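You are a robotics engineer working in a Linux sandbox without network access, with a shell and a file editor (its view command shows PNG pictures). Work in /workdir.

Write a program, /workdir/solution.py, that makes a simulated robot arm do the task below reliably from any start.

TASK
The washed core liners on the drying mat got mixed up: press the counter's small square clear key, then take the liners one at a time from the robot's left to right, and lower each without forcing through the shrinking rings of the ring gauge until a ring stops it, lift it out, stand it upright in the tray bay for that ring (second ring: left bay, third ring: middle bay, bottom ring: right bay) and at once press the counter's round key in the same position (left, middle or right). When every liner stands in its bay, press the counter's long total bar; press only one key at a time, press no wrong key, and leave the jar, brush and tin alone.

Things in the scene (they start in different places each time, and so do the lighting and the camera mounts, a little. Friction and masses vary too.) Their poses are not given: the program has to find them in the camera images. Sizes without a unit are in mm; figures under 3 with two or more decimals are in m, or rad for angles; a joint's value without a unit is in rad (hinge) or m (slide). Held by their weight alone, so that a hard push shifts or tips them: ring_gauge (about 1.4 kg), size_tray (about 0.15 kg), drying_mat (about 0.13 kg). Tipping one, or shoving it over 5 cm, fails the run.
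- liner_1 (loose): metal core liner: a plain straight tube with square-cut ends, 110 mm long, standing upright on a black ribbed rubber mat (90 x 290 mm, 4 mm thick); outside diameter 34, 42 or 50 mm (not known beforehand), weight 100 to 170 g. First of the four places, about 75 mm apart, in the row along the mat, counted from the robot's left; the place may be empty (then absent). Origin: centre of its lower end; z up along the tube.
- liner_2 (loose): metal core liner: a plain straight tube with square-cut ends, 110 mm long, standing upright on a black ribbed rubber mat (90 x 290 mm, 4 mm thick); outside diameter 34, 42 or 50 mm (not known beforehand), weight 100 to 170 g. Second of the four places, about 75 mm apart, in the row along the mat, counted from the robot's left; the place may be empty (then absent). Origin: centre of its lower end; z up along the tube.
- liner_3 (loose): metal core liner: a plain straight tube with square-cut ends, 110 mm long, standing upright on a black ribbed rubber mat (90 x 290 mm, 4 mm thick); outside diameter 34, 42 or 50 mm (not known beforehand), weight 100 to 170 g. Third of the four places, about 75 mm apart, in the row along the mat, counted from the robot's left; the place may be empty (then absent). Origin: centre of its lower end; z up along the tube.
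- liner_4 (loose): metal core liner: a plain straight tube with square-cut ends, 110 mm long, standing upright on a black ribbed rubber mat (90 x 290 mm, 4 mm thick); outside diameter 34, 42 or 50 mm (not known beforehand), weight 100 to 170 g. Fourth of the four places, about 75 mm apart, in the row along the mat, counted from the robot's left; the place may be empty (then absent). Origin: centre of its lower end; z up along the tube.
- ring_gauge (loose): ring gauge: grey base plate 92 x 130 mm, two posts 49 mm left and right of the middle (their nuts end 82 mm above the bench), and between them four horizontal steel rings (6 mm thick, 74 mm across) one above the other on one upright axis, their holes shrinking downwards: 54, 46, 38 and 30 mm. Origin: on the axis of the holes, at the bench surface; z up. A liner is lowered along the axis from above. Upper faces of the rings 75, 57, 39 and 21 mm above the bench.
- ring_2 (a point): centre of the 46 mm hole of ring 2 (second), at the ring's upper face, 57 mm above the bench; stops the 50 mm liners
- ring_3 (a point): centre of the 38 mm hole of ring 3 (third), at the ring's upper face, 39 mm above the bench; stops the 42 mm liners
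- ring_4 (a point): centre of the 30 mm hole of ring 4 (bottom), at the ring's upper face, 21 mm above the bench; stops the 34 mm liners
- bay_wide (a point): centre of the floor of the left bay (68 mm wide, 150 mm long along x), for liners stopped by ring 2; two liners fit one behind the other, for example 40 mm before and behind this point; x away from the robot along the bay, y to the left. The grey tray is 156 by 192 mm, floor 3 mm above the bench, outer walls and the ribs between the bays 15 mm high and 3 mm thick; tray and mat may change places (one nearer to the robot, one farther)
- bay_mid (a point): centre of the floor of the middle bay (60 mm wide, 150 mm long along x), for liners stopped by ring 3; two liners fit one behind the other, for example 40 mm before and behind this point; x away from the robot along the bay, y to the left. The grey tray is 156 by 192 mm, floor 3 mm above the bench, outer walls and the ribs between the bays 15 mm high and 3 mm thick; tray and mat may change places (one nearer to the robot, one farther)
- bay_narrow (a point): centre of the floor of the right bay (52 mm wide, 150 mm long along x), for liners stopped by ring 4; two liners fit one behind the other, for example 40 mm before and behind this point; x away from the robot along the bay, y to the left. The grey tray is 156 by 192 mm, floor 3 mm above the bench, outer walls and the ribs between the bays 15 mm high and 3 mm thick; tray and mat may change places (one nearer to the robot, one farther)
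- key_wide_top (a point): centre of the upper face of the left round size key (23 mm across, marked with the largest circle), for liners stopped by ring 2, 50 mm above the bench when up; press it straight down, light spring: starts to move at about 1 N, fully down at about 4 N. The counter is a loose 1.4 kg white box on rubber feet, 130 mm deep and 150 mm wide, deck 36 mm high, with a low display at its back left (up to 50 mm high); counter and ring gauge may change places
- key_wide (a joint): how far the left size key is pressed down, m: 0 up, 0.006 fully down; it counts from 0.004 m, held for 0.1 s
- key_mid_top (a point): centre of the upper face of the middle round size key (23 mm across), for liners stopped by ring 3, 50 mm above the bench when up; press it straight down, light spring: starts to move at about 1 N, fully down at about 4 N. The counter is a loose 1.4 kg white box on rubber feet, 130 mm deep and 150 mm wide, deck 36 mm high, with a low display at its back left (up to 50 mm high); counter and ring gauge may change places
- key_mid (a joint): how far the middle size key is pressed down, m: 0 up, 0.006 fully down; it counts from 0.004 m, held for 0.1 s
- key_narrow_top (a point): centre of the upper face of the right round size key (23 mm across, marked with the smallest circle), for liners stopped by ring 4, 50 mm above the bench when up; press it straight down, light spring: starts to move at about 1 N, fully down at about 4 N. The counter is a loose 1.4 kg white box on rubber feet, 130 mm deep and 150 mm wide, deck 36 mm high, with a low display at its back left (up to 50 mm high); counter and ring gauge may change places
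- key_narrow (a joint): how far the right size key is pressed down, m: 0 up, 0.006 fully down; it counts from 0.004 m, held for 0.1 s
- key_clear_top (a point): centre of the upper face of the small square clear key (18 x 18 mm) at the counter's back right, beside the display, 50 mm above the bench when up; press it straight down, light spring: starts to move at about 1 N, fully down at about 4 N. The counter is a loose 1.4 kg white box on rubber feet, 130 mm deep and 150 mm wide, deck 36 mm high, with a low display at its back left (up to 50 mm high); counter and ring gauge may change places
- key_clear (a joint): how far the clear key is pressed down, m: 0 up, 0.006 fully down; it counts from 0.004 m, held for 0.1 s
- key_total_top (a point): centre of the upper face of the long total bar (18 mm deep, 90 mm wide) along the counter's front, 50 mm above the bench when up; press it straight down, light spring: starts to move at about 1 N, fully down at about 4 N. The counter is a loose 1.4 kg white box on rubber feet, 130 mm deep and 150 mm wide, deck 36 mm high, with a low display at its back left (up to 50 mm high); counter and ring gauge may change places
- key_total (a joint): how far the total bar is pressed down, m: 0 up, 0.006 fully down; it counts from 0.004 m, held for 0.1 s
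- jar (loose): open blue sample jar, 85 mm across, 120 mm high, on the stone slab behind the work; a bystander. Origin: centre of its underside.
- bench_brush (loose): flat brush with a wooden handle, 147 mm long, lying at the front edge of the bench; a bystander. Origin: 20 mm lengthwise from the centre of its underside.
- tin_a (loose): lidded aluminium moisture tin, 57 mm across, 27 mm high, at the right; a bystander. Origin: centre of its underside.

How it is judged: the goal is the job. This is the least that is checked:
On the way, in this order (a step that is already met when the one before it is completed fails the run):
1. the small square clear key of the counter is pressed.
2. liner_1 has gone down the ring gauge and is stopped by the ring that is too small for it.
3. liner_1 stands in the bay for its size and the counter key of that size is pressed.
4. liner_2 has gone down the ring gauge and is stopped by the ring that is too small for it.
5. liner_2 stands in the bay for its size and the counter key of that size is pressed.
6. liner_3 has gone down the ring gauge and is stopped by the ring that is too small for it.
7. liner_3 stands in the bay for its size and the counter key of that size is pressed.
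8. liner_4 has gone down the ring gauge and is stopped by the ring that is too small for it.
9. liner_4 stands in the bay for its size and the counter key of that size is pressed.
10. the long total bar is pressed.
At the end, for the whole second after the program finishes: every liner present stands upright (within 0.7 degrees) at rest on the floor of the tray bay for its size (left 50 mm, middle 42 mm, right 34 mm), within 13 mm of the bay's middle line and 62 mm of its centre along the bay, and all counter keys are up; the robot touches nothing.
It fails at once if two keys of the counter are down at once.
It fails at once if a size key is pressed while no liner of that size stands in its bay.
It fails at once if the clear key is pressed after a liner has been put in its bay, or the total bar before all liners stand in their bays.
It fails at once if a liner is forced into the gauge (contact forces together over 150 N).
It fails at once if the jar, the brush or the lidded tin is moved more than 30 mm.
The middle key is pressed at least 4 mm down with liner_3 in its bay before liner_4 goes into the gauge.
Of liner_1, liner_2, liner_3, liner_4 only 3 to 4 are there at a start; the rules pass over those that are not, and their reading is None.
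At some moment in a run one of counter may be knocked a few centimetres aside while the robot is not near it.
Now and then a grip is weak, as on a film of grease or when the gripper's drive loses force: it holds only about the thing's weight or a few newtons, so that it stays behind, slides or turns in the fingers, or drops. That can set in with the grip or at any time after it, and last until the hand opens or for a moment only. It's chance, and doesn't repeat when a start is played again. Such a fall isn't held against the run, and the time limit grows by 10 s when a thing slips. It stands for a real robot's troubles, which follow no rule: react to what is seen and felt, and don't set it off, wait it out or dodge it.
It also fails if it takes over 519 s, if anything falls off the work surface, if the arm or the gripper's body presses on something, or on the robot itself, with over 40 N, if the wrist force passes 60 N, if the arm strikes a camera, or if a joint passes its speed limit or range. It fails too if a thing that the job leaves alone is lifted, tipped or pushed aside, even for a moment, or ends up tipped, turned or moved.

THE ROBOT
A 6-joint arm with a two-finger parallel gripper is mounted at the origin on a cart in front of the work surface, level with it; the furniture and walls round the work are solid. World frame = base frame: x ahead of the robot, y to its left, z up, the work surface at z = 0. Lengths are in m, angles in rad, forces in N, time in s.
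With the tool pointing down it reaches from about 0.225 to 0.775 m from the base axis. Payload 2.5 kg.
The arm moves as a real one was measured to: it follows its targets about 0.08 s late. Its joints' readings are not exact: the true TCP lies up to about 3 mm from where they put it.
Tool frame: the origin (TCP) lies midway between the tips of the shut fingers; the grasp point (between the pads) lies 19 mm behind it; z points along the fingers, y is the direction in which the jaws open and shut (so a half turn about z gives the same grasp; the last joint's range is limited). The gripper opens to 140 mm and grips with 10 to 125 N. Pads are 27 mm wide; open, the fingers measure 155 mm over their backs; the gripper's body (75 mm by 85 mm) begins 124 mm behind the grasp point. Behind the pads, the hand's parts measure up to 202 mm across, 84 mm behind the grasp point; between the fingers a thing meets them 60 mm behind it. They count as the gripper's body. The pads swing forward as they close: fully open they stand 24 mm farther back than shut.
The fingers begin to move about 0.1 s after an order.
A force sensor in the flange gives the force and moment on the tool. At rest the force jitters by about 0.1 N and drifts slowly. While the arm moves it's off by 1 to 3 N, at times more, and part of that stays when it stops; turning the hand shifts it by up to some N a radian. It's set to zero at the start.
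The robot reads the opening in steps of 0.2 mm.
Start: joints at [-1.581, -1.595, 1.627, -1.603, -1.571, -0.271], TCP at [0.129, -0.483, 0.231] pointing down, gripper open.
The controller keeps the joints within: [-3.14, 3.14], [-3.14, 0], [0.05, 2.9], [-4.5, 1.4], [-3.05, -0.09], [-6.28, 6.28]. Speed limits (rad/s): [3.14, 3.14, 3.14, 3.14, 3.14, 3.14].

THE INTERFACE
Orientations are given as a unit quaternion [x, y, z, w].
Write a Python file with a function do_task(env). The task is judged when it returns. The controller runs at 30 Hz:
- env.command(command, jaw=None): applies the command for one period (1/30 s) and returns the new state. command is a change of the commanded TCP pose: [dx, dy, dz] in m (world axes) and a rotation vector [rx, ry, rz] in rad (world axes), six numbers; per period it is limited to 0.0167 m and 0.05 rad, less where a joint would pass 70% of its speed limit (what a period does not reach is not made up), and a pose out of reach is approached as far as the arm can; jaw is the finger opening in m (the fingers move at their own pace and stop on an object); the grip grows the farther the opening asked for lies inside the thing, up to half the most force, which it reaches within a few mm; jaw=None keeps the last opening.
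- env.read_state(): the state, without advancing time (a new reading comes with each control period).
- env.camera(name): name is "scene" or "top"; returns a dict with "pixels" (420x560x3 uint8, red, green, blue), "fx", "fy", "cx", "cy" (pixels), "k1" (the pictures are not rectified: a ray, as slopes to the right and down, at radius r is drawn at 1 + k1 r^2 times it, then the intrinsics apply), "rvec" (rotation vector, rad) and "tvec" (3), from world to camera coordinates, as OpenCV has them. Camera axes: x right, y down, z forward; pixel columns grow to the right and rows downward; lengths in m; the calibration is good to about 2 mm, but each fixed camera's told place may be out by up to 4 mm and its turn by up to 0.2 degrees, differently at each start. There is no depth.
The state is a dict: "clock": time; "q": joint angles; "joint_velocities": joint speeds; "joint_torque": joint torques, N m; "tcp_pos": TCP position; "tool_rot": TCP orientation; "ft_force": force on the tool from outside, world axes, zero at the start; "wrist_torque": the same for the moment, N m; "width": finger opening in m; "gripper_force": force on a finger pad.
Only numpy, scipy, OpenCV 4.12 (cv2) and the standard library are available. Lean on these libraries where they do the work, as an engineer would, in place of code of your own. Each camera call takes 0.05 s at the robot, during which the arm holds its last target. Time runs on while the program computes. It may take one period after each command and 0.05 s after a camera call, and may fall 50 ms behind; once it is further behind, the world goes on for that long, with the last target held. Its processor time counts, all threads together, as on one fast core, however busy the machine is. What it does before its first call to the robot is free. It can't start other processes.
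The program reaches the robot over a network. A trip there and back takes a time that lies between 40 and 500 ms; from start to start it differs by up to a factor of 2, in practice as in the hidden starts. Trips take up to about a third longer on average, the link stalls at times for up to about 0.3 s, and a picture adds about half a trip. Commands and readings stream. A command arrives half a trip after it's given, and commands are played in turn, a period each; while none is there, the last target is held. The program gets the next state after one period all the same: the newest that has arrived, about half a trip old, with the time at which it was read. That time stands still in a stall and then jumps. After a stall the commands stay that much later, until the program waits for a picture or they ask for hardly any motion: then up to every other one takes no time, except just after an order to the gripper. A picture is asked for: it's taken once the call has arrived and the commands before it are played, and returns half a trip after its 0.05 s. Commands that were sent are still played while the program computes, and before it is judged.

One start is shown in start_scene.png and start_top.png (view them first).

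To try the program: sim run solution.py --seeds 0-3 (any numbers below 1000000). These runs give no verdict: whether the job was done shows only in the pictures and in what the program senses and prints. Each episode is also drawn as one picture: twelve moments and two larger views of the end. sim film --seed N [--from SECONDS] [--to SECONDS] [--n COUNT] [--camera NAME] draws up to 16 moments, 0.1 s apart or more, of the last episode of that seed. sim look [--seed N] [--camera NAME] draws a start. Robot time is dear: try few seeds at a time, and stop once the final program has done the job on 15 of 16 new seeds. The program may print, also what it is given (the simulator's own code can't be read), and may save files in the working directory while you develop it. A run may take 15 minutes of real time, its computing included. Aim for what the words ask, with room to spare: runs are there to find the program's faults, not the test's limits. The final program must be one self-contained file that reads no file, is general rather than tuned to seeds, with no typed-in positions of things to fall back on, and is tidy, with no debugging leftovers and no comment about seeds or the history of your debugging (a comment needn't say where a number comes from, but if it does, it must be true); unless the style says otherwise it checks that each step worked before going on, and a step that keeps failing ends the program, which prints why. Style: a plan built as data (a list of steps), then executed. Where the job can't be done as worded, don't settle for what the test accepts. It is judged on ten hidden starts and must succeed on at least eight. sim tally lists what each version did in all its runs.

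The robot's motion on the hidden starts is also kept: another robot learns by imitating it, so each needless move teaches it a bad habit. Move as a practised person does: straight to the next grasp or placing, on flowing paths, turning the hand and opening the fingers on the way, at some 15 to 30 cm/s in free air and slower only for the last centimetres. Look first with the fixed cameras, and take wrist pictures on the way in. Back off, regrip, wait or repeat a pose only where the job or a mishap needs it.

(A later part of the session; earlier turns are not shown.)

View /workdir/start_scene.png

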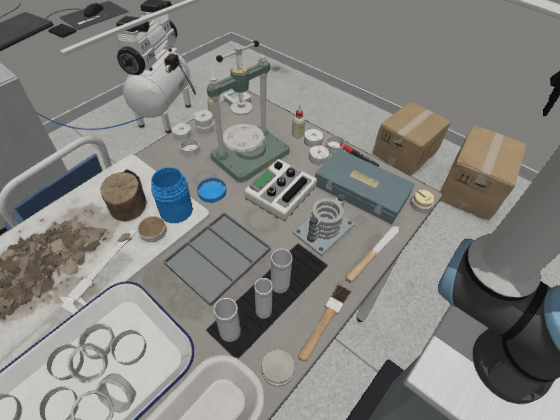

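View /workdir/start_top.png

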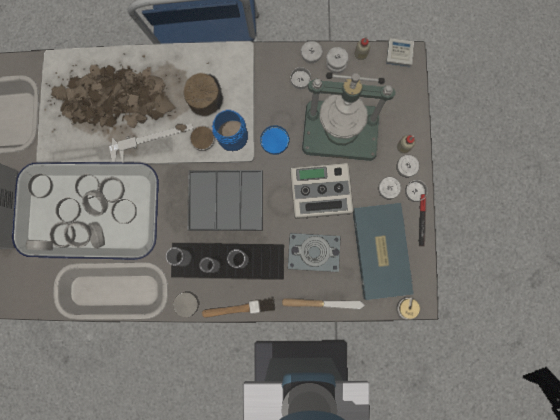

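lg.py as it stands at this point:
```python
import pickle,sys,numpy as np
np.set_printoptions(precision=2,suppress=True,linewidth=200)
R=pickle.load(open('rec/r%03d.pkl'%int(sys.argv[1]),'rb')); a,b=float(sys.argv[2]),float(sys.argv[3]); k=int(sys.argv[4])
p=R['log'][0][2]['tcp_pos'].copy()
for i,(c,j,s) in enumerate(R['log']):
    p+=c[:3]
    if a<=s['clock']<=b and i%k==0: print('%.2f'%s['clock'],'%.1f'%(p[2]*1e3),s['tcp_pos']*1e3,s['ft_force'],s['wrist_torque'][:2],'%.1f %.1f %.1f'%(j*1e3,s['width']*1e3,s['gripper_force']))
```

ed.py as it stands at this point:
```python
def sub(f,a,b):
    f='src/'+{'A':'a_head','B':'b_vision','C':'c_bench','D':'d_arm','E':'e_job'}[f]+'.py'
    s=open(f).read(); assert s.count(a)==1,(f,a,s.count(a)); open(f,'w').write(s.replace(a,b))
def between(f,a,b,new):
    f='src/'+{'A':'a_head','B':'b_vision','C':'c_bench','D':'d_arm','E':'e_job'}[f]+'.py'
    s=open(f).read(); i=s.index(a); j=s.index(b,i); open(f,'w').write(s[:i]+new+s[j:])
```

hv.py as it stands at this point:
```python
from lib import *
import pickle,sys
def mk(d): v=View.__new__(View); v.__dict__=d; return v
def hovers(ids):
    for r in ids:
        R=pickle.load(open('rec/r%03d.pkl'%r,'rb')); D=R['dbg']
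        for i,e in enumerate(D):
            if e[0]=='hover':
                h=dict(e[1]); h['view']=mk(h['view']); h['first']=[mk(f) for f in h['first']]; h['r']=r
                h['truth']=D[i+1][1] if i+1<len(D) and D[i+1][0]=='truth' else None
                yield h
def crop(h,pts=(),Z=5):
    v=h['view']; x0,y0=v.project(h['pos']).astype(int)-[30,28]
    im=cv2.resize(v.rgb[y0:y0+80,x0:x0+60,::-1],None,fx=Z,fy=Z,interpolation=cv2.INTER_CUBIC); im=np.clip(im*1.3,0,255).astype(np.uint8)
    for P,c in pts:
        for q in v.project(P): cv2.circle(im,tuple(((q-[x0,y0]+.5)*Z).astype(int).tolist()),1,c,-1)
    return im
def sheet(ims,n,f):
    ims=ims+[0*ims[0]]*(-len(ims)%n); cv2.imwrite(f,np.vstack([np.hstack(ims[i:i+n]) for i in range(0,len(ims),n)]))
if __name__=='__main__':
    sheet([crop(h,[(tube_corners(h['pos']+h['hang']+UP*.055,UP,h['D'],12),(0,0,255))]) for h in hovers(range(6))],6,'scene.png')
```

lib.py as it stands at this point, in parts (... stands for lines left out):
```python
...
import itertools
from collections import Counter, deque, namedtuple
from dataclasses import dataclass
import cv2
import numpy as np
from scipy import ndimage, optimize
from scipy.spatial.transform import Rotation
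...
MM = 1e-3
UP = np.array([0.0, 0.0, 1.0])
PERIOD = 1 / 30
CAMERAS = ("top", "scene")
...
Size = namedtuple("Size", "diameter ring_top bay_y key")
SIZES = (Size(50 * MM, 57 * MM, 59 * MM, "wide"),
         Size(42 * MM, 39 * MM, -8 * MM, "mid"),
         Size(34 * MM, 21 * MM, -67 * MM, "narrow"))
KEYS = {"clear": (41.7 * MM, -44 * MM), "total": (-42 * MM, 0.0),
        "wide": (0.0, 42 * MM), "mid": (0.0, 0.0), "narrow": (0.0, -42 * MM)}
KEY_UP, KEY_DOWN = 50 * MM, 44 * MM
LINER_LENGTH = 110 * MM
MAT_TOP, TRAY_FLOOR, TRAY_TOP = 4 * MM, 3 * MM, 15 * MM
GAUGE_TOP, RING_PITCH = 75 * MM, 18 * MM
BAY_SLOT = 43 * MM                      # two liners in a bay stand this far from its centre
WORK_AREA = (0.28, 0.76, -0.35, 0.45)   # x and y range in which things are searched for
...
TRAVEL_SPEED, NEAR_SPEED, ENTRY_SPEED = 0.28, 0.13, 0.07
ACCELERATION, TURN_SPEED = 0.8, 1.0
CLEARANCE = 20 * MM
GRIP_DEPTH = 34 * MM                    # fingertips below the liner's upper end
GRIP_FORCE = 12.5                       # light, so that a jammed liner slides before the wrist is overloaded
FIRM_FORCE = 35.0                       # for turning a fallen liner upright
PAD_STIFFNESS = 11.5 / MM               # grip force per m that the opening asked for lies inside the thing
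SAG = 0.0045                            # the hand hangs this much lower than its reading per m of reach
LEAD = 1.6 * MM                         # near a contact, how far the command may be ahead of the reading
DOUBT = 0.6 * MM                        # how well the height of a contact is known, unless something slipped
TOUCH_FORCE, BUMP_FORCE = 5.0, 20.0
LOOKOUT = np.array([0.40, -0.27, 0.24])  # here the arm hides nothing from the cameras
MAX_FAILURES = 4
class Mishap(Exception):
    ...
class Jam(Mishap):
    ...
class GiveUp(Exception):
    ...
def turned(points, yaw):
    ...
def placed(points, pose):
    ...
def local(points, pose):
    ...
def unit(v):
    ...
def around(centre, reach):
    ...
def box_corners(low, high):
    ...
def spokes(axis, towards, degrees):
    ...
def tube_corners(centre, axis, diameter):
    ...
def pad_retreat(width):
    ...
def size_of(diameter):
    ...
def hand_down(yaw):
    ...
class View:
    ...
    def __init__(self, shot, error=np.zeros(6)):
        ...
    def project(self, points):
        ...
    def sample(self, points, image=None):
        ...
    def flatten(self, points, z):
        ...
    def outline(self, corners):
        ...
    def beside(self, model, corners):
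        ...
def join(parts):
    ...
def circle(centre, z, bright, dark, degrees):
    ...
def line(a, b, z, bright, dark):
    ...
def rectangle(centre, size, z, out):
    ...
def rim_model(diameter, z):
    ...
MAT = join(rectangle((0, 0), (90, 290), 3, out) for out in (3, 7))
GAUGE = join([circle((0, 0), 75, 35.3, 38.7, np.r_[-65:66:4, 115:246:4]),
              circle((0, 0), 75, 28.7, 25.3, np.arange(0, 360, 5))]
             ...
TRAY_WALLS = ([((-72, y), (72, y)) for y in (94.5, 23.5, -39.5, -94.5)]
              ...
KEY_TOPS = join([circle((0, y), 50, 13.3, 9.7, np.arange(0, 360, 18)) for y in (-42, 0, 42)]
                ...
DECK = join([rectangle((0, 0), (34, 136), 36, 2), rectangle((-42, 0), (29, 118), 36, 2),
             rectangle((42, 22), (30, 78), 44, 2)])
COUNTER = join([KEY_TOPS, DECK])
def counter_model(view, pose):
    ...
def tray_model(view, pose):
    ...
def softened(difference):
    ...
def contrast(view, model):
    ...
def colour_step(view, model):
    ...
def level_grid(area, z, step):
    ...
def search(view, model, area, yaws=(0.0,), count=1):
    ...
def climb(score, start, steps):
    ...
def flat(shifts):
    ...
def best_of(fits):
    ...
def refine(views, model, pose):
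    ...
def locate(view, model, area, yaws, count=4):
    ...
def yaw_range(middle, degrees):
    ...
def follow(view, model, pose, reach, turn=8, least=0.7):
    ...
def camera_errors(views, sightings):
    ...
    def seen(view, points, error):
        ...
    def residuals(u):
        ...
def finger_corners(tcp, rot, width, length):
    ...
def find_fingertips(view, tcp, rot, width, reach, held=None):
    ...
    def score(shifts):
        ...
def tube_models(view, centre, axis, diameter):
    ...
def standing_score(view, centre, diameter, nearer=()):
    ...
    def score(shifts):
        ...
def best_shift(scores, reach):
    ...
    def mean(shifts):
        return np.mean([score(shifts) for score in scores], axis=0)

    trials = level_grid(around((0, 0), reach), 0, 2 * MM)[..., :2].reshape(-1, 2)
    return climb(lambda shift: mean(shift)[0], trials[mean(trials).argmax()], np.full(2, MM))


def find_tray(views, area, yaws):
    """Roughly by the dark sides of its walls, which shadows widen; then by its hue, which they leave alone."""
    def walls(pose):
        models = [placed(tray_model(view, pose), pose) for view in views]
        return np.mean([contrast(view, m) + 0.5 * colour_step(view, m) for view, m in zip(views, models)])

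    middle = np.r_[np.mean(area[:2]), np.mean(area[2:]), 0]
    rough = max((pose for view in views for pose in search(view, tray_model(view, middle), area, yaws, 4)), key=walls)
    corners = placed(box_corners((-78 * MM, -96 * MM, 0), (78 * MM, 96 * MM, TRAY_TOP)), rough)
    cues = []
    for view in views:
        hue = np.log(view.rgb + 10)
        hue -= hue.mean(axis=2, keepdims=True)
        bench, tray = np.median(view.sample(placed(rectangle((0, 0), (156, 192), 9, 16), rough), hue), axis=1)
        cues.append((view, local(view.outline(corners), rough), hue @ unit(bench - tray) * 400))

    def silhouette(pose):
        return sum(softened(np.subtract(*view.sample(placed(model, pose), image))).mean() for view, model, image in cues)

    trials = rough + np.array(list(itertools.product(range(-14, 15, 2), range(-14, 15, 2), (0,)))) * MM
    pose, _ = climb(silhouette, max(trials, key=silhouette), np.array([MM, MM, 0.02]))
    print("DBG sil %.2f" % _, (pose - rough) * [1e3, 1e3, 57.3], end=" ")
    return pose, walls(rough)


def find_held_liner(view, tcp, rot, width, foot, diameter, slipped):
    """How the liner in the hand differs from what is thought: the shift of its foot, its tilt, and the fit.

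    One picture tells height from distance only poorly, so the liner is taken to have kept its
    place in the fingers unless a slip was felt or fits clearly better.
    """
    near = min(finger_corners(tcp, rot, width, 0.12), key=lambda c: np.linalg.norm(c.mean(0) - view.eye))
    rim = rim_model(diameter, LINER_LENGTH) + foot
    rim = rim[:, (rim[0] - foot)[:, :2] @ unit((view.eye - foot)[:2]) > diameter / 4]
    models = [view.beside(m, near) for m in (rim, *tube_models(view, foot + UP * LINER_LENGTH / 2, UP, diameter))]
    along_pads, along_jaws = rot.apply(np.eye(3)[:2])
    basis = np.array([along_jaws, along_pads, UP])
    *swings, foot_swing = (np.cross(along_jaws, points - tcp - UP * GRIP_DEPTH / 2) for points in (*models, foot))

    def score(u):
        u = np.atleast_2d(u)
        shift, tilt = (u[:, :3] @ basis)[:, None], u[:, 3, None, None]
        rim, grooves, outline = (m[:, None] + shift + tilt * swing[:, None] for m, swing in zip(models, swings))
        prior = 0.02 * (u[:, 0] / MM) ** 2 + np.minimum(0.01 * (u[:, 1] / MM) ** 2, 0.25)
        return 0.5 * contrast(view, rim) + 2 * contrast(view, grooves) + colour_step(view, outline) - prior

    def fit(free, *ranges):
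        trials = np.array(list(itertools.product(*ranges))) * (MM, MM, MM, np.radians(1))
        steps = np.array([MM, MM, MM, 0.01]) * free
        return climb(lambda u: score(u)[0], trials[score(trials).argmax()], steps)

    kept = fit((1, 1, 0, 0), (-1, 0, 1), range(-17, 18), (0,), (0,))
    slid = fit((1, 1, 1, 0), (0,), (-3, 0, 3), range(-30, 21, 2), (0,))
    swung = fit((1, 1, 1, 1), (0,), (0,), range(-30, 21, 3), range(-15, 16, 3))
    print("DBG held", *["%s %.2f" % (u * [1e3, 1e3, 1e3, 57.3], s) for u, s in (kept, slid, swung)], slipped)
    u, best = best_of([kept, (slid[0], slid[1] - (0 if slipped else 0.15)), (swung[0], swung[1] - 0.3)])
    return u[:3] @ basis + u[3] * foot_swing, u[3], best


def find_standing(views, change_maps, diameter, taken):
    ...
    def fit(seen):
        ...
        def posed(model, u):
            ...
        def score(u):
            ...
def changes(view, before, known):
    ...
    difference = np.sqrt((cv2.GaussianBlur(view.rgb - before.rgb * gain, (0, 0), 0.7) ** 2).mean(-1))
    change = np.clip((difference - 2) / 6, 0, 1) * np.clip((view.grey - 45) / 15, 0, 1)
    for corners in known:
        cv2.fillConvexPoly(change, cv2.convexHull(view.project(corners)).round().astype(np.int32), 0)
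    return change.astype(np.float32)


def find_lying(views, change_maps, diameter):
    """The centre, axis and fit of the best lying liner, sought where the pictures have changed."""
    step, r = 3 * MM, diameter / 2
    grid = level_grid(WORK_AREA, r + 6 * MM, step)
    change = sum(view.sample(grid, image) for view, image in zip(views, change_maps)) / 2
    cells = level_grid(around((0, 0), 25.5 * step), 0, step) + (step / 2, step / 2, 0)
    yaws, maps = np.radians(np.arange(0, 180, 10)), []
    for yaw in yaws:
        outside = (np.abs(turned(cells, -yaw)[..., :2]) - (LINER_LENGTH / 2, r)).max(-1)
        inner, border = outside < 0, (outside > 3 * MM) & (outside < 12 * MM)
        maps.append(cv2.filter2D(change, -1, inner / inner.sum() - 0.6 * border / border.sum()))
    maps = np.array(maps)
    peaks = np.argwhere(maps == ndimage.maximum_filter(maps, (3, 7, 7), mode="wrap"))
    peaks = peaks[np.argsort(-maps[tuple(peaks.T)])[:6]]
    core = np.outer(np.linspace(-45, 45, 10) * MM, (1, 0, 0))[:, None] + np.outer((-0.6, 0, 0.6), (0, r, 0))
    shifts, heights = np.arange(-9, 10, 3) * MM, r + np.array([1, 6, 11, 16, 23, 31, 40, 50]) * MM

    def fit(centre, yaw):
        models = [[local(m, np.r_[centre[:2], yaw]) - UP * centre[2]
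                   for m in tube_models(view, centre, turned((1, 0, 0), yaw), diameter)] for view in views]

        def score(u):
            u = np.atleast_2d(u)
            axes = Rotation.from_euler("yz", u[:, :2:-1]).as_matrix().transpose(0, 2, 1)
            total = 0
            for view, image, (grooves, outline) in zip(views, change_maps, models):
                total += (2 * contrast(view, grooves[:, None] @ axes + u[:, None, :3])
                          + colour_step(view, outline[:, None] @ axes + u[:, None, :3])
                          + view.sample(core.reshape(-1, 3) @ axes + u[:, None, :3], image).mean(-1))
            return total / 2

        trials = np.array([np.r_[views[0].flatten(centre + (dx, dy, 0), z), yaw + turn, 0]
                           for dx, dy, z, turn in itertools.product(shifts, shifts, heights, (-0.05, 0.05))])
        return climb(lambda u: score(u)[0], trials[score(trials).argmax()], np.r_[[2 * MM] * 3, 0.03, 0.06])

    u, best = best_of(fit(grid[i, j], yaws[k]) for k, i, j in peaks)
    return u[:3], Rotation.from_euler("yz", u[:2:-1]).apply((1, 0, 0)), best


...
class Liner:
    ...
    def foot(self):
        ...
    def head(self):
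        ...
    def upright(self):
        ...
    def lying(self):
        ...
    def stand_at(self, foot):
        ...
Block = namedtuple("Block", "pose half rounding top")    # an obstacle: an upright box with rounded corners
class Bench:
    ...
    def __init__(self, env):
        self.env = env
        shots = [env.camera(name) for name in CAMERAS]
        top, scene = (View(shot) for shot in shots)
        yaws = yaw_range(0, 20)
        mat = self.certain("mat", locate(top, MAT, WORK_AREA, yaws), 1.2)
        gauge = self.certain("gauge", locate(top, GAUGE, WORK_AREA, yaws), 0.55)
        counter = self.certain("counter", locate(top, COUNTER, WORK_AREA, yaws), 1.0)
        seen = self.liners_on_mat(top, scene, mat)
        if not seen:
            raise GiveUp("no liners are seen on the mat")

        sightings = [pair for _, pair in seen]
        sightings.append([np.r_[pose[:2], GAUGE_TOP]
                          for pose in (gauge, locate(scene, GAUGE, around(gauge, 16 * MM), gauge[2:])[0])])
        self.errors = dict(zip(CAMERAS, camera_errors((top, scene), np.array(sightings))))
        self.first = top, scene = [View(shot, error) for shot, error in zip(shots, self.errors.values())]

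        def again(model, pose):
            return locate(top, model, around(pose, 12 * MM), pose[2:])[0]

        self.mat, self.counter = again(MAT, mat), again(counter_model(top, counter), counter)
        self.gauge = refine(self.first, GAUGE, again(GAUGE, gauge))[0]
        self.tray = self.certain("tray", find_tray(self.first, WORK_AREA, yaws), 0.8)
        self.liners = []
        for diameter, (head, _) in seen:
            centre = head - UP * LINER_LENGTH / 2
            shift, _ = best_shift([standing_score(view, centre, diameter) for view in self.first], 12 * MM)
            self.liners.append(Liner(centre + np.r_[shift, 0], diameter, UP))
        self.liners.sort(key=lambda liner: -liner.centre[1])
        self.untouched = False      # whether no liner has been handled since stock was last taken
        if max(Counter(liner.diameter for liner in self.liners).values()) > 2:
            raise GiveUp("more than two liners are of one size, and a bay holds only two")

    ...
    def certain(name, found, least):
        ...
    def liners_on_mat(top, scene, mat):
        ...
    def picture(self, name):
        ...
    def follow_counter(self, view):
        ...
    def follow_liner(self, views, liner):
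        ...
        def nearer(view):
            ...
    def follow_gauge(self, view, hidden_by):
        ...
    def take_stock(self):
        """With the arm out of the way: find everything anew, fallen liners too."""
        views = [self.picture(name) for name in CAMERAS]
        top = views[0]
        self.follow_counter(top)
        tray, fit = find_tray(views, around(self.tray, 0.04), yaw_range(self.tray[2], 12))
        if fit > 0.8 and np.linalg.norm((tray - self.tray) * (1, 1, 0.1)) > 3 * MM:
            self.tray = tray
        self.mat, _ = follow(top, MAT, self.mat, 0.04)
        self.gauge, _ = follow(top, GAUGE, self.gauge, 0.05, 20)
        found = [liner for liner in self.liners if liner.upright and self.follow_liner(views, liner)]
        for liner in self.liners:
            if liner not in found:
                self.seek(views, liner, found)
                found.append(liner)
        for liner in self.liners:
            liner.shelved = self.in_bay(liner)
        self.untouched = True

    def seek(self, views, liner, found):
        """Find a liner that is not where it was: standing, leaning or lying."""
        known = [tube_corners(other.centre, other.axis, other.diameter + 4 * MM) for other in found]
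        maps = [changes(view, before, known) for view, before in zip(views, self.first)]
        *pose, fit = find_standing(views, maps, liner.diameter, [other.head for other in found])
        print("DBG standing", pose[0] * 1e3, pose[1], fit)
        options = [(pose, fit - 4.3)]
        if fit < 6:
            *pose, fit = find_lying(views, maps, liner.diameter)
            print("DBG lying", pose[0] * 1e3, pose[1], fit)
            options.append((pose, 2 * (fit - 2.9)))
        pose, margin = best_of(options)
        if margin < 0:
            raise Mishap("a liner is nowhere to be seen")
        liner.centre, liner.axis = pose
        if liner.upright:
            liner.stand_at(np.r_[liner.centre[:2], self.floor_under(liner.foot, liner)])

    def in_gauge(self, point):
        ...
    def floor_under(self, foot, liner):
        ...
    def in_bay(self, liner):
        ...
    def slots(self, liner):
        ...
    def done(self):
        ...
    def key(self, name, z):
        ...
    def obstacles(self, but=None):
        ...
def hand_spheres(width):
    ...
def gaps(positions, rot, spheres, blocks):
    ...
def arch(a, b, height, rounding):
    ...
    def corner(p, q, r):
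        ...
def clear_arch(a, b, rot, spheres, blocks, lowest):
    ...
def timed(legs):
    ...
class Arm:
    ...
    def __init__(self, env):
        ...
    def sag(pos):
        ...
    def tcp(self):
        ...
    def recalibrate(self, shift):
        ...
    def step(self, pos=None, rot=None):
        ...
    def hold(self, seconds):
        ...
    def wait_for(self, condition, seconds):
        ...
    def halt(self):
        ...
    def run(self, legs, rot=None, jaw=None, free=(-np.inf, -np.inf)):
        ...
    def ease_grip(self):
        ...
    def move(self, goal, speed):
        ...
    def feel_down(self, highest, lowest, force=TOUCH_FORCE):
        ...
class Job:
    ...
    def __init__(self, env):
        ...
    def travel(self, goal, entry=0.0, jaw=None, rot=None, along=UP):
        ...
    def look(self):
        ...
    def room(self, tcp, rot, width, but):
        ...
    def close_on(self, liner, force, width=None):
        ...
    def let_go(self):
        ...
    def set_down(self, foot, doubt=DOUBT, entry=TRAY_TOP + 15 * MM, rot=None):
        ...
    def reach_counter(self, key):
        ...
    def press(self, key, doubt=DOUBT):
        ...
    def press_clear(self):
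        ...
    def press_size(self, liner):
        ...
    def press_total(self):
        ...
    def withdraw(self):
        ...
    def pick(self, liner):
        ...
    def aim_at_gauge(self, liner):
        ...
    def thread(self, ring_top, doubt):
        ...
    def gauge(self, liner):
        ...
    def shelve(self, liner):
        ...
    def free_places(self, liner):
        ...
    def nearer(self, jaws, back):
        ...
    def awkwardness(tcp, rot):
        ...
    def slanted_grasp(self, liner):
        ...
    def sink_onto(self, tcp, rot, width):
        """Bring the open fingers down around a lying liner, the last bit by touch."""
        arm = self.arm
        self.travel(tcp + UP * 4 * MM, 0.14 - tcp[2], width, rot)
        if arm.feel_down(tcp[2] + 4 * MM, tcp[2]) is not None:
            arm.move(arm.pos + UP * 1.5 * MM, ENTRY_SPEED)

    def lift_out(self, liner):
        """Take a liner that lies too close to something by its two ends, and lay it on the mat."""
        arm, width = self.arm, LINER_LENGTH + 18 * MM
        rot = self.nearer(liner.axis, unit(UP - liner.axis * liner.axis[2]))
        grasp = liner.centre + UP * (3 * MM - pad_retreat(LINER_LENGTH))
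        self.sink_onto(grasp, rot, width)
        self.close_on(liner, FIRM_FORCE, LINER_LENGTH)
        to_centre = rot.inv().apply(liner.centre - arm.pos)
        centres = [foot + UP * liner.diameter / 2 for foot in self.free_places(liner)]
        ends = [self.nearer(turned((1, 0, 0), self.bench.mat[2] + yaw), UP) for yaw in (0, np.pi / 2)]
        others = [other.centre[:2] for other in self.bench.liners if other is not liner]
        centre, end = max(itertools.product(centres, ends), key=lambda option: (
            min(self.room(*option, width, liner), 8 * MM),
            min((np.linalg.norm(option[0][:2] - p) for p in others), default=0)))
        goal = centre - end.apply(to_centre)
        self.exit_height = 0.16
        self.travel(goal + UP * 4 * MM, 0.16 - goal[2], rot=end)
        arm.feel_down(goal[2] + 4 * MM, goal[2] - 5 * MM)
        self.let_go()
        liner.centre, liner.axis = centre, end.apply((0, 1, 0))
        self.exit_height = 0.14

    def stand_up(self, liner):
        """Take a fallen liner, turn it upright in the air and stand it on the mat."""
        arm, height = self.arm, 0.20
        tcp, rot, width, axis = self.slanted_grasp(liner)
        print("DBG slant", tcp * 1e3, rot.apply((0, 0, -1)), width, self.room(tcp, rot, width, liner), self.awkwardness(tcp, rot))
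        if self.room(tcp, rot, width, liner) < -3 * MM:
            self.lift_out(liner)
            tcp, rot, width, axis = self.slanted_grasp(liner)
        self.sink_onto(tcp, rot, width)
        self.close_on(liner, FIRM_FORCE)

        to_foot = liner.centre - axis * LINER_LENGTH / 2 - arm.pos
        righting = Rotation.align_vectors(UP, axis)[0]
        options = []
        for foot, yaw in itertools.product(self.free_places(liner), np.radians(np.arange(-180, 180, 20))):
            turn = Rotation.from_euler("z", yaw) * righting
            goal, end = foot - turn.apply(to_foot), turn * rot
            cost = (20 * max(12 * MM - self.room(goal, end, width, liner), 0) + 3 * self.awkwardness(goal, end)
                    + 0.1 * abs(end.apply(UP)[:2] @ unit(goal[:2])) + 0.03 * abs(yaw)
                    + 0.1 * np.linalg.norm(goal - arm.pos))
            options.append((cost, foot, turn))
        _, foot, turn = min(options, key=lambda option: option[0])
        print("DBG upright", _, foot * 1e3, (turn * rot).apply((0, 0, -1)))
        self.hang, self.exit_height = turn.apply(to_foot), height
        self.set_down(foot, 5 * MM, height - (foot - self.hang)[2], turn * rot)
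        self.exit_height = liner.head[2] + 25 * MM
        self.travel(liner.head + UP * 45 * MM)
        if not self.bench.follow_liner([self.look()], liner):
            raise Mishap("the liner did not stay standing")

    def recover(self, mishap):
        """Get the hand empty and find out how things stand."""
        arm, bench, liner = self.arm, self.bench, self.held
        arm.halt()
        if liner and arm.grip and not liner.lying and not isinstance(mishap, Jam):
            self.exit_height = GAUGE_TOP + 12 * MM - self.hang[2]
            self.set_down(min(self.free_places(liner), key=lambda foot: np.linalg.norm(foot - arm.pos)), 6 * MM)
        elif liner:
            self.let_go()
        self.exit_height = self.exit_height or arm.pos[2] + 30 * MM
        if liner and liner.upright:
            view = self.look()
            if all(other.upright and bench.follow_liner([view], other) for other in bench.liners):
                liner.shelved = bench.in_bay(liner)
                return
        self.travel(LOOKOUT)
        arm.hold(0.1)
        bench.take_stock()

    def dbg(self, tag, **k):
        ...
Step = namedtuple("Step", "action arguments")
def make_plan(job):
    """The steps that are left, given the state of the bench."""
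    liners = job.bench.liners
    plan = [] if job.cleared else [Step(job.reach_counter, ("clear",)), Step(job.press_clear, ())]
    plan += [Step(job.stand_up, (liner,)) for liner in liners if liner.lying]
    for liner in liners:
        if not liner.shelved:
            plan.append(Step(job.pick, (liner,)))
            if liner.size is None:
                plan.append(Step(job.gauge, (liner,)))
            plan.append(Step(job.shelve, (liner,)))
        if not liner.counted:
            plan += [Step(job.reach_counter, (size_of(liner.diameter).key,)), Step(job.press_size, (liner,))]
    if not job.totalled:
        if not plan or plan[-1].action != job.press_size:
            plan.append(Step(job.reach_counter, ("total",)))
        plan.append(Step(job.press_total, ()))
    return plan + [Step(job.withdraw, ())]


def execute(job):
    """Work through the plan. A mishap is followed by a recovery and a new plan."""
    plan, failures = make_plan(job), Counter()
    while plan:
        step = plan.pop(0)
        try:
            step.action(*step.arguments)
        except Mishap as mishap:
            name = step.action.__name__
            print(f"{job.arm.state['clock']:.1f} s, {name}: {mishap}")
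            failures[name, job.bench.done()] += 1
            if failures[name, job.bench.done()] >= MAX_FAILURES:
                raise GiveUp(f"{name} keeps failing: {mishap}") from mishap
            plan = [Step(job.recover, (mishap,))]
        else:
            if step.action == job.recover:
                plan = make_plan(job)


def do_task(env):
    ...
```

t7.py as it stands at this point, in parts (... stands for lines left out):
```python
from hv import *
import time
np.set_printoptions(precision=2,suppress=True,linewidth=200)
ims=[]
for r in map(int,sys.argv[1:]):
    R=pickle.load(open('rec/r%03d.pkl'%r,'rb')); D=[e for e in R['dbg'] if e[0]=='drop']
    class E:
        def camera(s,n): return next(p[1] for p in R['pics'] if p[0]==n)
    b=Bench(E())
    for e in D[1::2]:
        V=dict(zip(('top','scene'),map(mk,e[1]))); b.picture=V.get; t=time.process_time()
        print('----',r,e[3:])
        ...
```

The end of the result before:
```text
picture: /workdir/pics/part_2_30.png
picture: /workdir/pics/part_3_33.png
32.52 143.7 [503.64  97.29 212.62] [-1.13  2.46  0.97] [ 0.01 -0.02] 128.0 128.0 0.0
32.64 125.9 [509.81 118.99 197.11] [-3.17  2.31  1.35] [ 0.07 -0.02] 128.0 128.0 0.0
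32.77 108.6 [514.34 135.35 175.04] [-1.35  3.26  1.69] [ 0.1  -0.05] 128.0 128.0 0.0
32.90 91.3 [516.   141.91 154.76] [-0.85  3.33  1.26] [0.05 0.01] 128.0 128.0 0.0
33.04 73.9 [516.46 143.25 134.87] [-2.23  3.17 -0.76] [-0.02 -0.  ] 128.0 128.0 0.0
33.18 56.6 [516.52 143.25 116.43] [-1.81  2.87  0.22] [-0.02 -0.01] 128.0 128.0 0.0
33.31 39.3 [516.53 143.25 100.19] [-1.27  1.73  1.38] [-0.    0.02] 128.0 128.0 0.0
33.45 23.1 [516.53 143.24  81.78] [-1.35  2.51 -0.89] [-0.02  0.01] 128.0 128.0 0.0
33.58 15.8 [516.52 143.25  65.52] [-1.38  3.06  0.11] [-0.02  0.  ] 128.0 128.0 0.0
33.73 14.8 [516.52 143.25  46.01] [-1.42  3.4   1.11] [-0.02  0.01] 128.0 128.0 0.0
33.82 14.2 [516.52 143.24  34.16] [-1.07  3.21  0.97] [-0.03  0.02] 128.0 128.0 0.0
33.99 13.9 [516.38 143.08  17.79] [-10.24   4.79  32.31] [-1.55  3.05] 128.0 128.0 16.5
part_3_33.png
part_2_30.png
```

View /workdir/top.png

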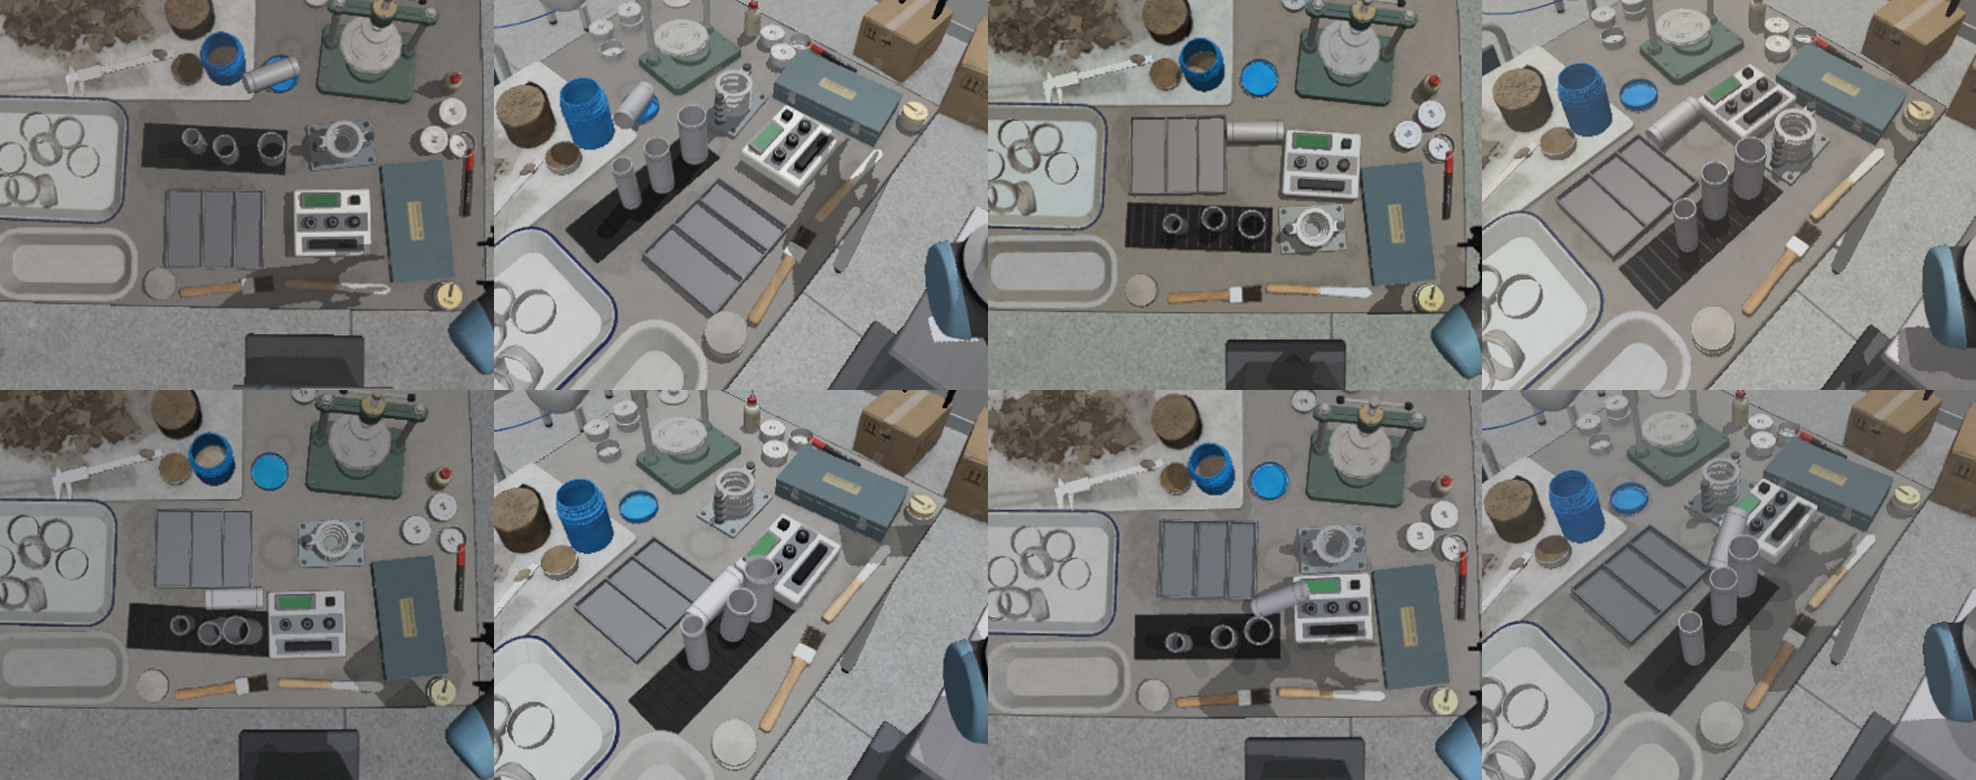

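```bash
cd /workdir; sed -n '/^seed 31/,/^seed 32/p' out.txt | sed -n '18,60p' | cut -c1-150; sim film --seed 31 --from 42 --to 50 --n 16; python3 lg.py 26 44 48.5 5
```

```text
    DBG liner 1.20 [-18.78   7.54] 2
    DBG liner 5.39 [ 0.19 -1.8 ] 2
    DBG liner 5.33 [0. 0.] 2
    DBG liner 5.37 [ 0.02 -0.04] 2
    DBG standing [ 334.3  -222.94  107.86] [ 0.19 -0.14  0.97] 4.068018913269043
    DBG lying [574.16 304.8   21.99] [ 1.    0.07 -0.03] 4.46521520614624
    DBG slant [573.85 304.78  11.99] [-0.47 -0.03  0.88] 0.062 0.004148227740752787 0
    DBG grip 16.713214457486174 0.041976
    DBG upright 0.07724592301531102 [478.42 303.39   4.  ] [-0.48  0.72  0.5 ]
    DBG floor 3.699151740238757 False
    DBG liner 3.67 [-3.33  2.05] 1
    DBG grip 13.219796419143677 0.041498999999999994
    DBG gauge [ 0.24 -0.22  0.67]
    DBG gauge 1.25 [473.18 -31.36   3.54]
    DBG tips [-0.54 -2.41] 2.0864920616149902 12.377165257930756
    DBG held [ 0.79 -0.7   0.    0.  ] 2.20 [ 0.17  0.46 -1.57  0.  ] 2.21 [ 0.7   0.31 -1.29 -0.51] 2.24 False
    DBG tight (0, 0) None
    DBG stop -0.2781653209712742 False
    DBG floor 2.9812478178895265 False
    DBG counter 1.68 [597.95 -47.64  -2.68]
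    DBG liner 1.52 [5.29 0.6 ] 1
    DBG liner 1.53 [5.56 0.47] 1
    DBG liner 1.13 [ 7.16 -0.8 ] 2
    DBG liner 1.18 [ -5.59 -21.96] 2
    49.8 s, reach_counter: a liner does not stand where it was put
    DBG counter 2.05 [597.95 -47.64  -2.68]
    DBG sil 0.74 [-0.81 15.72 -0.52] DBG liner 1.12 [ 7.34 -0.95] 2
    DBG liner 1.18 [ -5.21 -21.95] 2
    DBG liner 5.41 [ 0.12 -1.86] 2
    DBG liner 5.32 [0. 0.] 2
    DBG liner 5.44 [-0.02 -0.08] 2
    DBG standing [558.08 -63.68 164.78] [ 0.22 -0.25  0.94] 5.041491985321045
    DBG lying [650.4  307.77  24.08] [ 0.92 -0.05  0.39] 3.0469913482666016
    63.6 s, pick: the fingers get no firm hold of the liner
    DBG counter 2.05 [597.95 -47.64  -2.68]
    DBG sil 1.59 [ 1.48  0.15 -0.1 ] DBG liner 5.40 [ 0.12 -1.86] 2
    DBG liner 5.31 [0. 0.] 2
    DBG liner 5.46 [-0.01 -0.01] 2
    DBG standing [557.09 -64.3  164.39] [ 0.25 -0.24  0.94] 5.049744606018066
    DBG lying [647.04 306.63  27.91] [ 0.95 -0.05  0.29] 3.0150511264801025
    75.3 s, pick: the fingers get no firm hold of the liner
    DBG counter 2.05 [597.95 -47.64  -2.68]
    DBG sil 1.60 [0.01 0.15 0.1 ] DBG liner 5.39 [ 0.12 -1.86] 2
picture: /workdir/pics/part_4_31.png
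44.00 116.0 [469.94 -29.68 130.56] [ 0.25 -0.87 -1.34] [-0. -0.] 40.9 41.3 12.4
44.13 114.9 [470.02 -29.69 127.55] [-0.09 -1.05 -0.49] [0.   0.01] 40.9 41.3 12.4
44.33 114.6 [469.85 -29.65 117.28] [ 0.14 -1.23 -2.52] [-0.01 -0.  ] 40.9 41.3 12.4
44.48 114.4 [469.89 -29.66 115.48] [ 0.08 -0.68 -1.98] [ 0.   -0.01] 40.9 41.3 12.4
44.62 115.5 [470.12 -29.76 115.1 ] [-1.28 -0.4   6.73] [0.13 0.66] 40.9 41.3 12.9
44.83 123.2 [470.27 -29.83 115.04] [-1.94 -0.58  9.46] [0.18 0.91] 40.9 41.3 13.1
44.98 143.8 [470.36 -29.87 115.01] [-2.61 -0.5  11.89] [0.21 1.08] 40.9 41.3 13.4
45.12 165.0 [469.9  -29.64 115.65] [ 0.3  -0.71 -1.79] [ 0.01 -0.  ] 40.9 41.3 12.4
45.30 179.3 [469.71 -29.59 125.68] [ 0.44 -1.   -2.69] [-0.    0.01] 40.9 41.3 12.4
45.50 185.9 [469.97 -29.66 150.95] [-0.73 -1.52 -1.91] [-0.02  0.03] 40.9 41.3 12.4
45.67 188.2 [474.76 -24.53 170.65] [-1.44 -2.09 -1.76] [-0.21  0.2 ] 40.9 41.3 12.4
45.83 188.0 [494.95  -2.06 181.75] [-0.73 -0.76 -1.43] [-0.09  0.09] 40.9 41.3 12.4
45.98 182.9 [522.05  28.42 186.49] [-0.07 -1.17 -1.63] [-0.01  0.01] 40.9 41.3 12.4
46.13 167.2 [551.48  61.53 188.23] [-0.88 -0.35 -1.78] [0. 0.] 40.9 41.3 12.4
46.33 135.4 [587.2  101.57 187.1 ] [ 0.42 -1.71 -0.33] [-0.   -0.01] 40.9 41.3 12.4
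46.45 106.6 [610.24 127.36 182.32] [-0.2  -1.55 -0.05] [ 0. -0.] 40.9 41.3 12.4
46.66 86.7 [644.89 166.2  159.17] [ 0.7   0.58 -1.16] [ 0.13 -0.12] 40.9 41.3 12.4
46.83 80.8 [658.54 182.07 125.49] [ 0.95  1.98 -3.73] [ 0.13 -0.11] 40.9 41.3 12.4
46.98 79.8 [660.27 183.99 100.94] [ 0.92  0.64 -1.75] [ 0.01 -0.01] 40.9 41.3 12.4
47.16 79.5 [661.88 183.45  86.32] [-4.14 -6.6  30.87] [-1.59  1.6 ] 40.9 41.3 16.9
47.32 79.5 [662.25 183.35  83.71] [-3.9  -6.23 32.53] [-1.73  1.65] 40.9 41.3 17.7
47.51 79.5 [662.33 183.32  83.13] [-4.27 -6.11 33.25] [-1.79  1.74] 40.9 41.3 17.9
47.66 83.3 [662.33 183.32  83.08] [-4.09 -5.73 33.31] [-1.79  1.78] 55.9 41.3 18.0
47.81 83.3 [662.33 183.33  83.1 ] [-4.12 -5.98 33.58] [-1.79  1.78] 55.9 41.3 18.0
48.00 83.8 [661.68 183.6   83.91] [ 1.04 -1.31  2.78] [-0.1  -0.25] 55.9 41.3 15.2
48.11 94.8 [660.85 183.88  83.78] [ 0.16 -0.7  -0.37] [ 0.01 -0.01] 55.9 45.5 0.0
48.32 116.0 [660.53 183.97  83.3 ] [ 0.17 -0.78  0.01] [-0.  0.] 55.9 56.0 0.0
48.47 136.3 [660.38 183.94  85.01] [ 0.19 -0.64 -0.72] [-0.01  0.  ] 0.0 56.0 0.0
```

```bash
cd /workdir; python3 - <<'E'
from ed import *
between('B','def find_tray','def find_held_liner','''def tray_by_hue(views, rough):
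    """The tray's pose by its silhouette against the bench, in hue, which shadows leave alone."""
    corners = placed(box_corners((-78 * MM, -96 * MM, 0), (78 * MM, 96 * MM, TRAY_TOP)), rough)
    cues = []
    for view in views:
        hue = np.log(view.rgb + 10)
        hue -= hue.mean(axis=2, keepdims=True)
        bench, tray = np.median(view.sample(placed(rectangle((0, 0), (156, 192), 9, 16), rough), hue), axis=1)
        cues.append((view, local(view.outline(corners), rough), hue @ unit(bench - tray) * 400))

    def score(pose):
        return sum(softened(np.subtract(*view.sample(placed(model, pose), image))).mean()
                   for view, model, image in cues)

    trials = rough + level_grid(around((0, 0), 14 * MM), 0, 2 * MM).reshape(-1, 3)
    return climb(score, max(trials, key=score), np.array([MM, MM, 0.02]))


def find_tray(views, area, yaws):
    """Roughly by the dark sides of its walls, which shadows widen, and then by hue."""
    def walls(pose):
        models = [placed(tray_model(view, pose), pose) for view in views]
        return sum(contrast(view, m) + 0.5 * colour_step(view, m) for view, m in zip(views, models))

    middle = np.r_[np.mean(area[:2]), np.mean(area[2:]), 0]
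    poses = [pose for view in views for pose in search(view, tray_model(view, middle), area, yaws, 4)]
    fits = []
    for rough in sorted(poses, key=walls, reverse=True):
        fits.append(tray_by_hue(views, rough))
        if fits[-1][1] > 1.3:
            break
    return best_of(fits)


''')
sub('C','find_tray(self.first, WORK_AREA, yaws), 0.8)','find_tray(self.first, WORK_AREA, yaws), 0.9)')
sub('C','if fit > 0.8 and np.linalg.norm((tray','print("DBG tray", tray, fit)\n        if fit > 0.9 and np.linalg.norm((tray')
between('B','def find_lying','\x00' if False else '    return u[:3], Rotation.from_euler("yz"','''def lying_candidates(views, change_maps, radius):
    """Centres and headings of the liner-sized patches in which the pictures have changed."""
    step = 3 * MM
    grid = level_grid(WORK_AREA, radius + 8 * MM, step)
    change = sum(view.sample(grid, image) * weight for view, image, weight in zip(views, change_maps, (0.7, 0.3)))
    cells = level_grid(around((0, 0), 25.5 * step), 0, step) + (step / 2, step / 2, 0)
    yaws, maps = np.radians(np.arange(0, 180, 10)), []
    for yaw in yaws:
        outside = (np.abs(turned(cells, -yaw)[..., :2]) - (LINER_LENGTH / 2, radius)).max(-1)
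        inner, border = outside < 0, (outside > 3 * MM) & (outside < 12 * MM)
        maps.append(cv2.filter2D(change, -1, inner / inner.sum() - 0.6 * border / border.sum()))
    maps = np.array(maps)
    peaks = np.argwhere(maps == ndimage.maximum_filter(maps, (3, 7, 7), mode="wrap"))
    return [(grid[i, j], yaws[k]) for k, i, j in peaks[np.argsort(-maps[tuple(peaks.T)])[:10]]]


def find_lying(views, change_maps, diameter):
    """The centre, axis and fit of the best lying liner. A pose u is (x, y, z, yaw, pitch)."""
    r = diameter / 2
    core = np.array(list(itertools.product(np.linspace(-45, 45, 10) * MM, (-0.6 * r, 0, 0.6 * r), (0,))))
    shifts = np.arange(-12, 13, 4) * MM
    rests = [(r + rise * MM, pitch) for rise, pitches in ((1, [0]), (7, [-0.12, 0, 0.12]), (14, [-0.25, 0, 0.25]),
                                                          (22, [-0.4, 0.4]), (32, [-0.5, 0, 0.5]), (42, [0]), (50, [0]))
             for pitch in pitches]

    def fit(centre, yaw):
        models = [[local(m[:, ::2], np.r_[centre[:2], yaw]) - UP * centre[2]
                   for m in tube_models(view, centre, turned((1, 0, 0), yaw), diameter)] for view in views]

        def score(u):
            axes, centres = Rotation.from_euler("yz", u[:, [4, 3]]).inv().as_matrix(), u[:, None, :3]
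            return sum(2 * contrast(view, grooves[:, None] @ axes + centres)
                       + colour_step(view, outline[:, None] @ axes + centres)
                       + view.sample(core @ axes + centres, image).mean(-1)
                       for view, image, (grooves, outline) in zip(views, change_maps, models)) / 2

        trials = np.array([np.r_[views[0].flatten(centre + (dx, dy, 0), z), yaw + turn, pitch]
                           for dx, dy, (z, pitch), turn in itertools.product(shifts, shifts, rests, (-0.05, 0.05))])
        return climb(lambda u: score(u[None])[0], trials[score(trials).argmax()], np.r_[[2 * MM] * 3, 0.03, 0.06])

    u, best = best_of(fit(*candidate) for candidate in lying_candidates(views, change_maps, r))
''')
sub('B','Rotation.from_euler("yz", u[:2:-1])','Rotation.from_euler("yz", u[[4, 3]])')
sub('C','''        options = [(pose, fit - 4.3)]
''','''        foot = pose[0] - pose[1] * LINER_LENGTH / 2
        supported = foot[2] < TRAY_TOP or self.in_gauge(foot)
        options = [(pose, fit - (4.3 if supported else 6))]
''')
sub('C','''        foot = pose[0] - pose[1] * LINER_LENGTH / 2
        supported = foot[2] < TRAY_TOP or''','''        foot = pose[0] - pose[1] * LINER_LENGTH / 2
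        supported = abs(foot[2] - 5 * MM) < 10 * MM or''')
between('E','    def lift_out','        to_centre =','''    def lift_out(self, liner):
        """Take a liner that lies too close to something by its two ends, and lay it on the mat."""
        arm, width = self.arm, LINER_LENGTH + 14 * MM
        rot = self.nearer(liner.axis, unit(UP - liner.axis * liner.axis[2]))
        tips = liner.centre + UP * 3 * MM
        if self.room(tips, rot, width, liner) < -MM:
            raise GiveUp("a fallen liner lies where the fingers cannot get at it")
        self.sink_onto(tips + rot.apply(UP) * pad_retreat(LINER_LENGTH), rot, width)
        self.close_on(liner, FIRM_FORCE, LINER_LENGTH)
''')
between('E','        self.exit_height = liner.head[2] + 25 * MM','    def recover','''        self.exit_height = liner.head[2] + 25 * MM

    def look_over(self):
        """Take the arm out of the cameras' way and find everything anew."""
        self.travel(LOOKOUT)
        self.arm.hold(0.1)
        self.bench.take_stock()

''')
sub('E','''        self.travel(LOOKOUT)
        arm.hold(0.1)
        bench.take_stock()
''','''        self.look_over()
''')
sub('E','''    plan += [Step(job.stand_up, (liner,)) for liner in liners if liner.lying]
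    for liner in liners:
''','''    for liner in liners:
        if liner.lying:
            return plan + [Step(job.stand_up, (liner,)), Step(job.look_over, ())]
    for liner in liners:
''')
sub('E','if step.action == job.recover:','if step.action in (job.recover, job.look_over):')
E
cat src/[a-e]_*.py > lib.py; python3 t7.py 6 7 8 | grep -e lying -e MISHAP -e 'DBG tray.*\]' -e '^[0-9]' | sed 's/.*DBG tray 1.[0-9]* //'; cat > t10.py <<'E'
from hv import *
np.set_printoptions(precision=2,suppress=True,linewidth=200)
for r in map(int,sys.argv[1:]):
    P=pickle.load(open('rec/r%03d.pkl'%r,'rb'))['pics']
    class E:
        def camera(s,n): return next(p[1] for p in P if p[0]==n)
    b=Bench(E()); print('\n---',r); i=[k for k,p in enumerate(P) if p[0]=='top']
    for k in (i[1],i[-1]):
        V={p[0]:View(p[1],b.errors[p[0]]) for p in P[k:k+2]}; b.picture=V.get
        try: b.take_stock()
        except Mishap as m: print('MISHAP',m)
E
python3 t10.py 26 23 25 24 | grep -v -e 'DBG counter'
```

```text
DBG tray [0.46 0.21 0.03] 2.427844285964966
7.767845651
DBG tray [ 0.47  0.2  -0.03] 1.934220552444458
DBG lying [556.24 -16.78  22.27] [ 0.09  1.   -0.  ] 4.168832778930664
9.474368434999999
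DBG tray [ 0.47  0.2  -0.03] 1.817355751991272
DBG lying [462.7  320.78  31.9 ] [ 0.07  0.98 -0.16] 4.220786094665527
DBG lying [556.26 -16.81  22.13] [ 0.09  1.   -0.01] 4.166123390197754
18.499132307
DBG tray [ 0.47  0.2  -0.03] 1.81563401222229
DBG lying [465.1  320.62  30.15] [ 0.08  0.98 -0.17] 4.256386756896973
DBG lying [556.24 -16.71  22.4 ] [ 0.09  1.   -0.  ] 4.187902450561523
DBG lying [ 350.66 -120.81   32.36] [ 0.92  0.39 -0.02] 3.5377907752990723
24.899670917
DBG tray [0.62 0.21 0.03] 1.6278144121170044
DBG lying [579.93 253.86  30.37] [ 0.87  0.47 -0.14] 4.34696102142334
7.805501628999991
DBG tray [0.62 0.21 0.02] 1.662042498588562
DBG lying [645.84  72.55  26.12] [-0.9   0.43 -0.02] 4.1885271072387695
DBG lying [579.54 257.92  25.01] [ 0.89  0.44 -0.14] 3.5764987468719482
14.129092551999989
DBG tray [0.62 0.21 0.02] 1.657508134841919
DBG lying [582.18 255.86  27.49] [ 0.89  0.45 -0.13] 4.299498558044434
DBG lying [646.04  73.49  21.37] [-0.92  0.4  -0.  ] 4.031125068664551
19.647006468
--- 26
DBG tray [0.62 0.19 0.03] 1.3199495077133179
DBG liner 0.73 [7.98 1.  ] 2
DBG liner 1.20 [-18.78   7.54] 2
DBG liner 5.39 [ 0.19 -1.8 ] 2
DBG liner 5.33 [0. 0.] 2
DBG liner 5.37 [ 0.02 -0.04] 2
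DBG standing [ 334.3  -222.94  107.86] [ 0.19 -0.14  0.97] 4.068018913269043
DBG lying [574.05 304.79  22.41] [ 1.    0.07 -0.03] 4.46478271484375
DBG tray [0.62 0.24 0.01] 1.604637622833252
DBG liner 5.40 [ 0.15 -1.8 ] 2
DBG liner 5.31 [0.07 0.02] 2
DBG liner 5.42 [-0.03 -0.06] 2
DBG standing [557.47 -64.54 164.09] [ 0.25 -0.24  0.94] 5.020646572113037
DBG lying [586.79 -92.31  26.98] [-0.97  0.22 -0.02] 3.017498731613159
--- 23
DBG tray [ 0.62  0.21 -0.01] 1.954207420349121
DBG liner 0.56 [-5.62 -1.47] 2
DBG liner 1.02 [-13.89  19.28] 2
DBG liner 5.39 [-0.08  0.01] 2
DBG liner 5.61 [-0.11  0.07] 2
DBG liner 5.68 [0.07 0.07] 2
DBG standing [ 334.36 -228.66   96.01] [ 0.18 -0.04  0.98] 4.42262601852417
DBG lying [527.58 155.71  36.56] [-0.47  0.88 -0.03] 3.455169200897217
DBG tray [ 0.62  0.21 -0.01] 2.011157989501953
DBG liner 2.19 [-3.45  5.67] 2
DBG liner 1.20 [-6.89  0.67] 2
DBG liner 2.39 [-21.48  24.61] 2
DBG liner 1.50 [ 7.26 -4.91] 2
DBG liner 2.26 [ 5.6  16.43] 2
DBG standing [ 333.8  -224.66  101.07] [ 0.18 -0.09  0.98] 4.523614883422852
DBG lying [518.02 145.46  21.45] [-0.04  1.    0.01] 4.6624016761779785
--- 25
DBG tray [ 0.62  0.2  -0.03] 2.3597192764282227
DBG liner 0.79 [-10.22  -2.54] 2
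DBG liner 1.01 [-12.36 -11.02] 2
DBG liner 5.67 [-0.02 -0.08] 2
DBG liner 5.69 [ 0.01 -0.08] 2
DBG liner 5.22 [-0.11  0.06] 2
DBG standing [524.51  20.49 176.3 ] [ 0.27 -0.23  0.93] 4.713652610778809
DBG lying [351.53 143.34  28.1 ] [ 1.   -0.01  0.04] 2.690519332885742
MISHAP a liner is nowhere to be seen
DBG tray [ 0.62  0.2  -0.03] 2.363159656524658
DBG liner 0.80 [-10.09  -2.02] 2
DBG liner 1.02 [-11.17 -11.02] 2
DBG liner 5.68 [0. 0.] 2
DBG liner 5.69 [-0.02 -0.07] 2
DBG liner 5.22 [-0.09  0.16] 2
DBG standing [524.56  20.37 175.95] [ 0.27 -0.23  0.93] 4.730918884277344
DBG lying [351.58 143.74  28.24] [ 1.   -0.02  0.05] 2.6205124855041504
MISHAP a liner is nowhere to be seen
--- 24
DBG tray [0.46 0.2  0.01] 2.001647710800171
DBG liner 0.54 [ 4.3  -8.25] 2
DBG liner 0.81 [-6.07 15.04] 2
DBG liner 4.68 [-0.09  0.06] 2
DBG liner 5.01 [0.01 0.07] 2
DBG liner 4.90 [-0.08  0.03] 2
DBG standing [483.39  23.86 110.77] [ 0.41 -0.01  0.91] 3.134286642074585
DBG lying [360.82 -32.78  38.83] [ 0.94  0.31 -0.13] 2.746650218963623
MISHAP a liner is nowhere to be seen
DBG tray [0.46 0.2  0.01] 1.975642442703247
DBG liner 0.52 [-5.56  4.03] 2
DBG liner 0.82 [-5.82 15.06] 2
DBG liner 4.69 [-0.09  0.06] 2
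DBG liner 4.99 [0.01 0.07] 2
DBG liner 4.90 [-0.08  0.05] 2
DBG standing [ 329.87 -230.39   65.78] [ 0.2  -0.15  0.97] 3.1083638668060303
DBG lying [360.19 -30.27  44.52] [ 0.93  0.35 -0.13] 2.663266897201538
MISHAP a liner is nowhere to be seen
```

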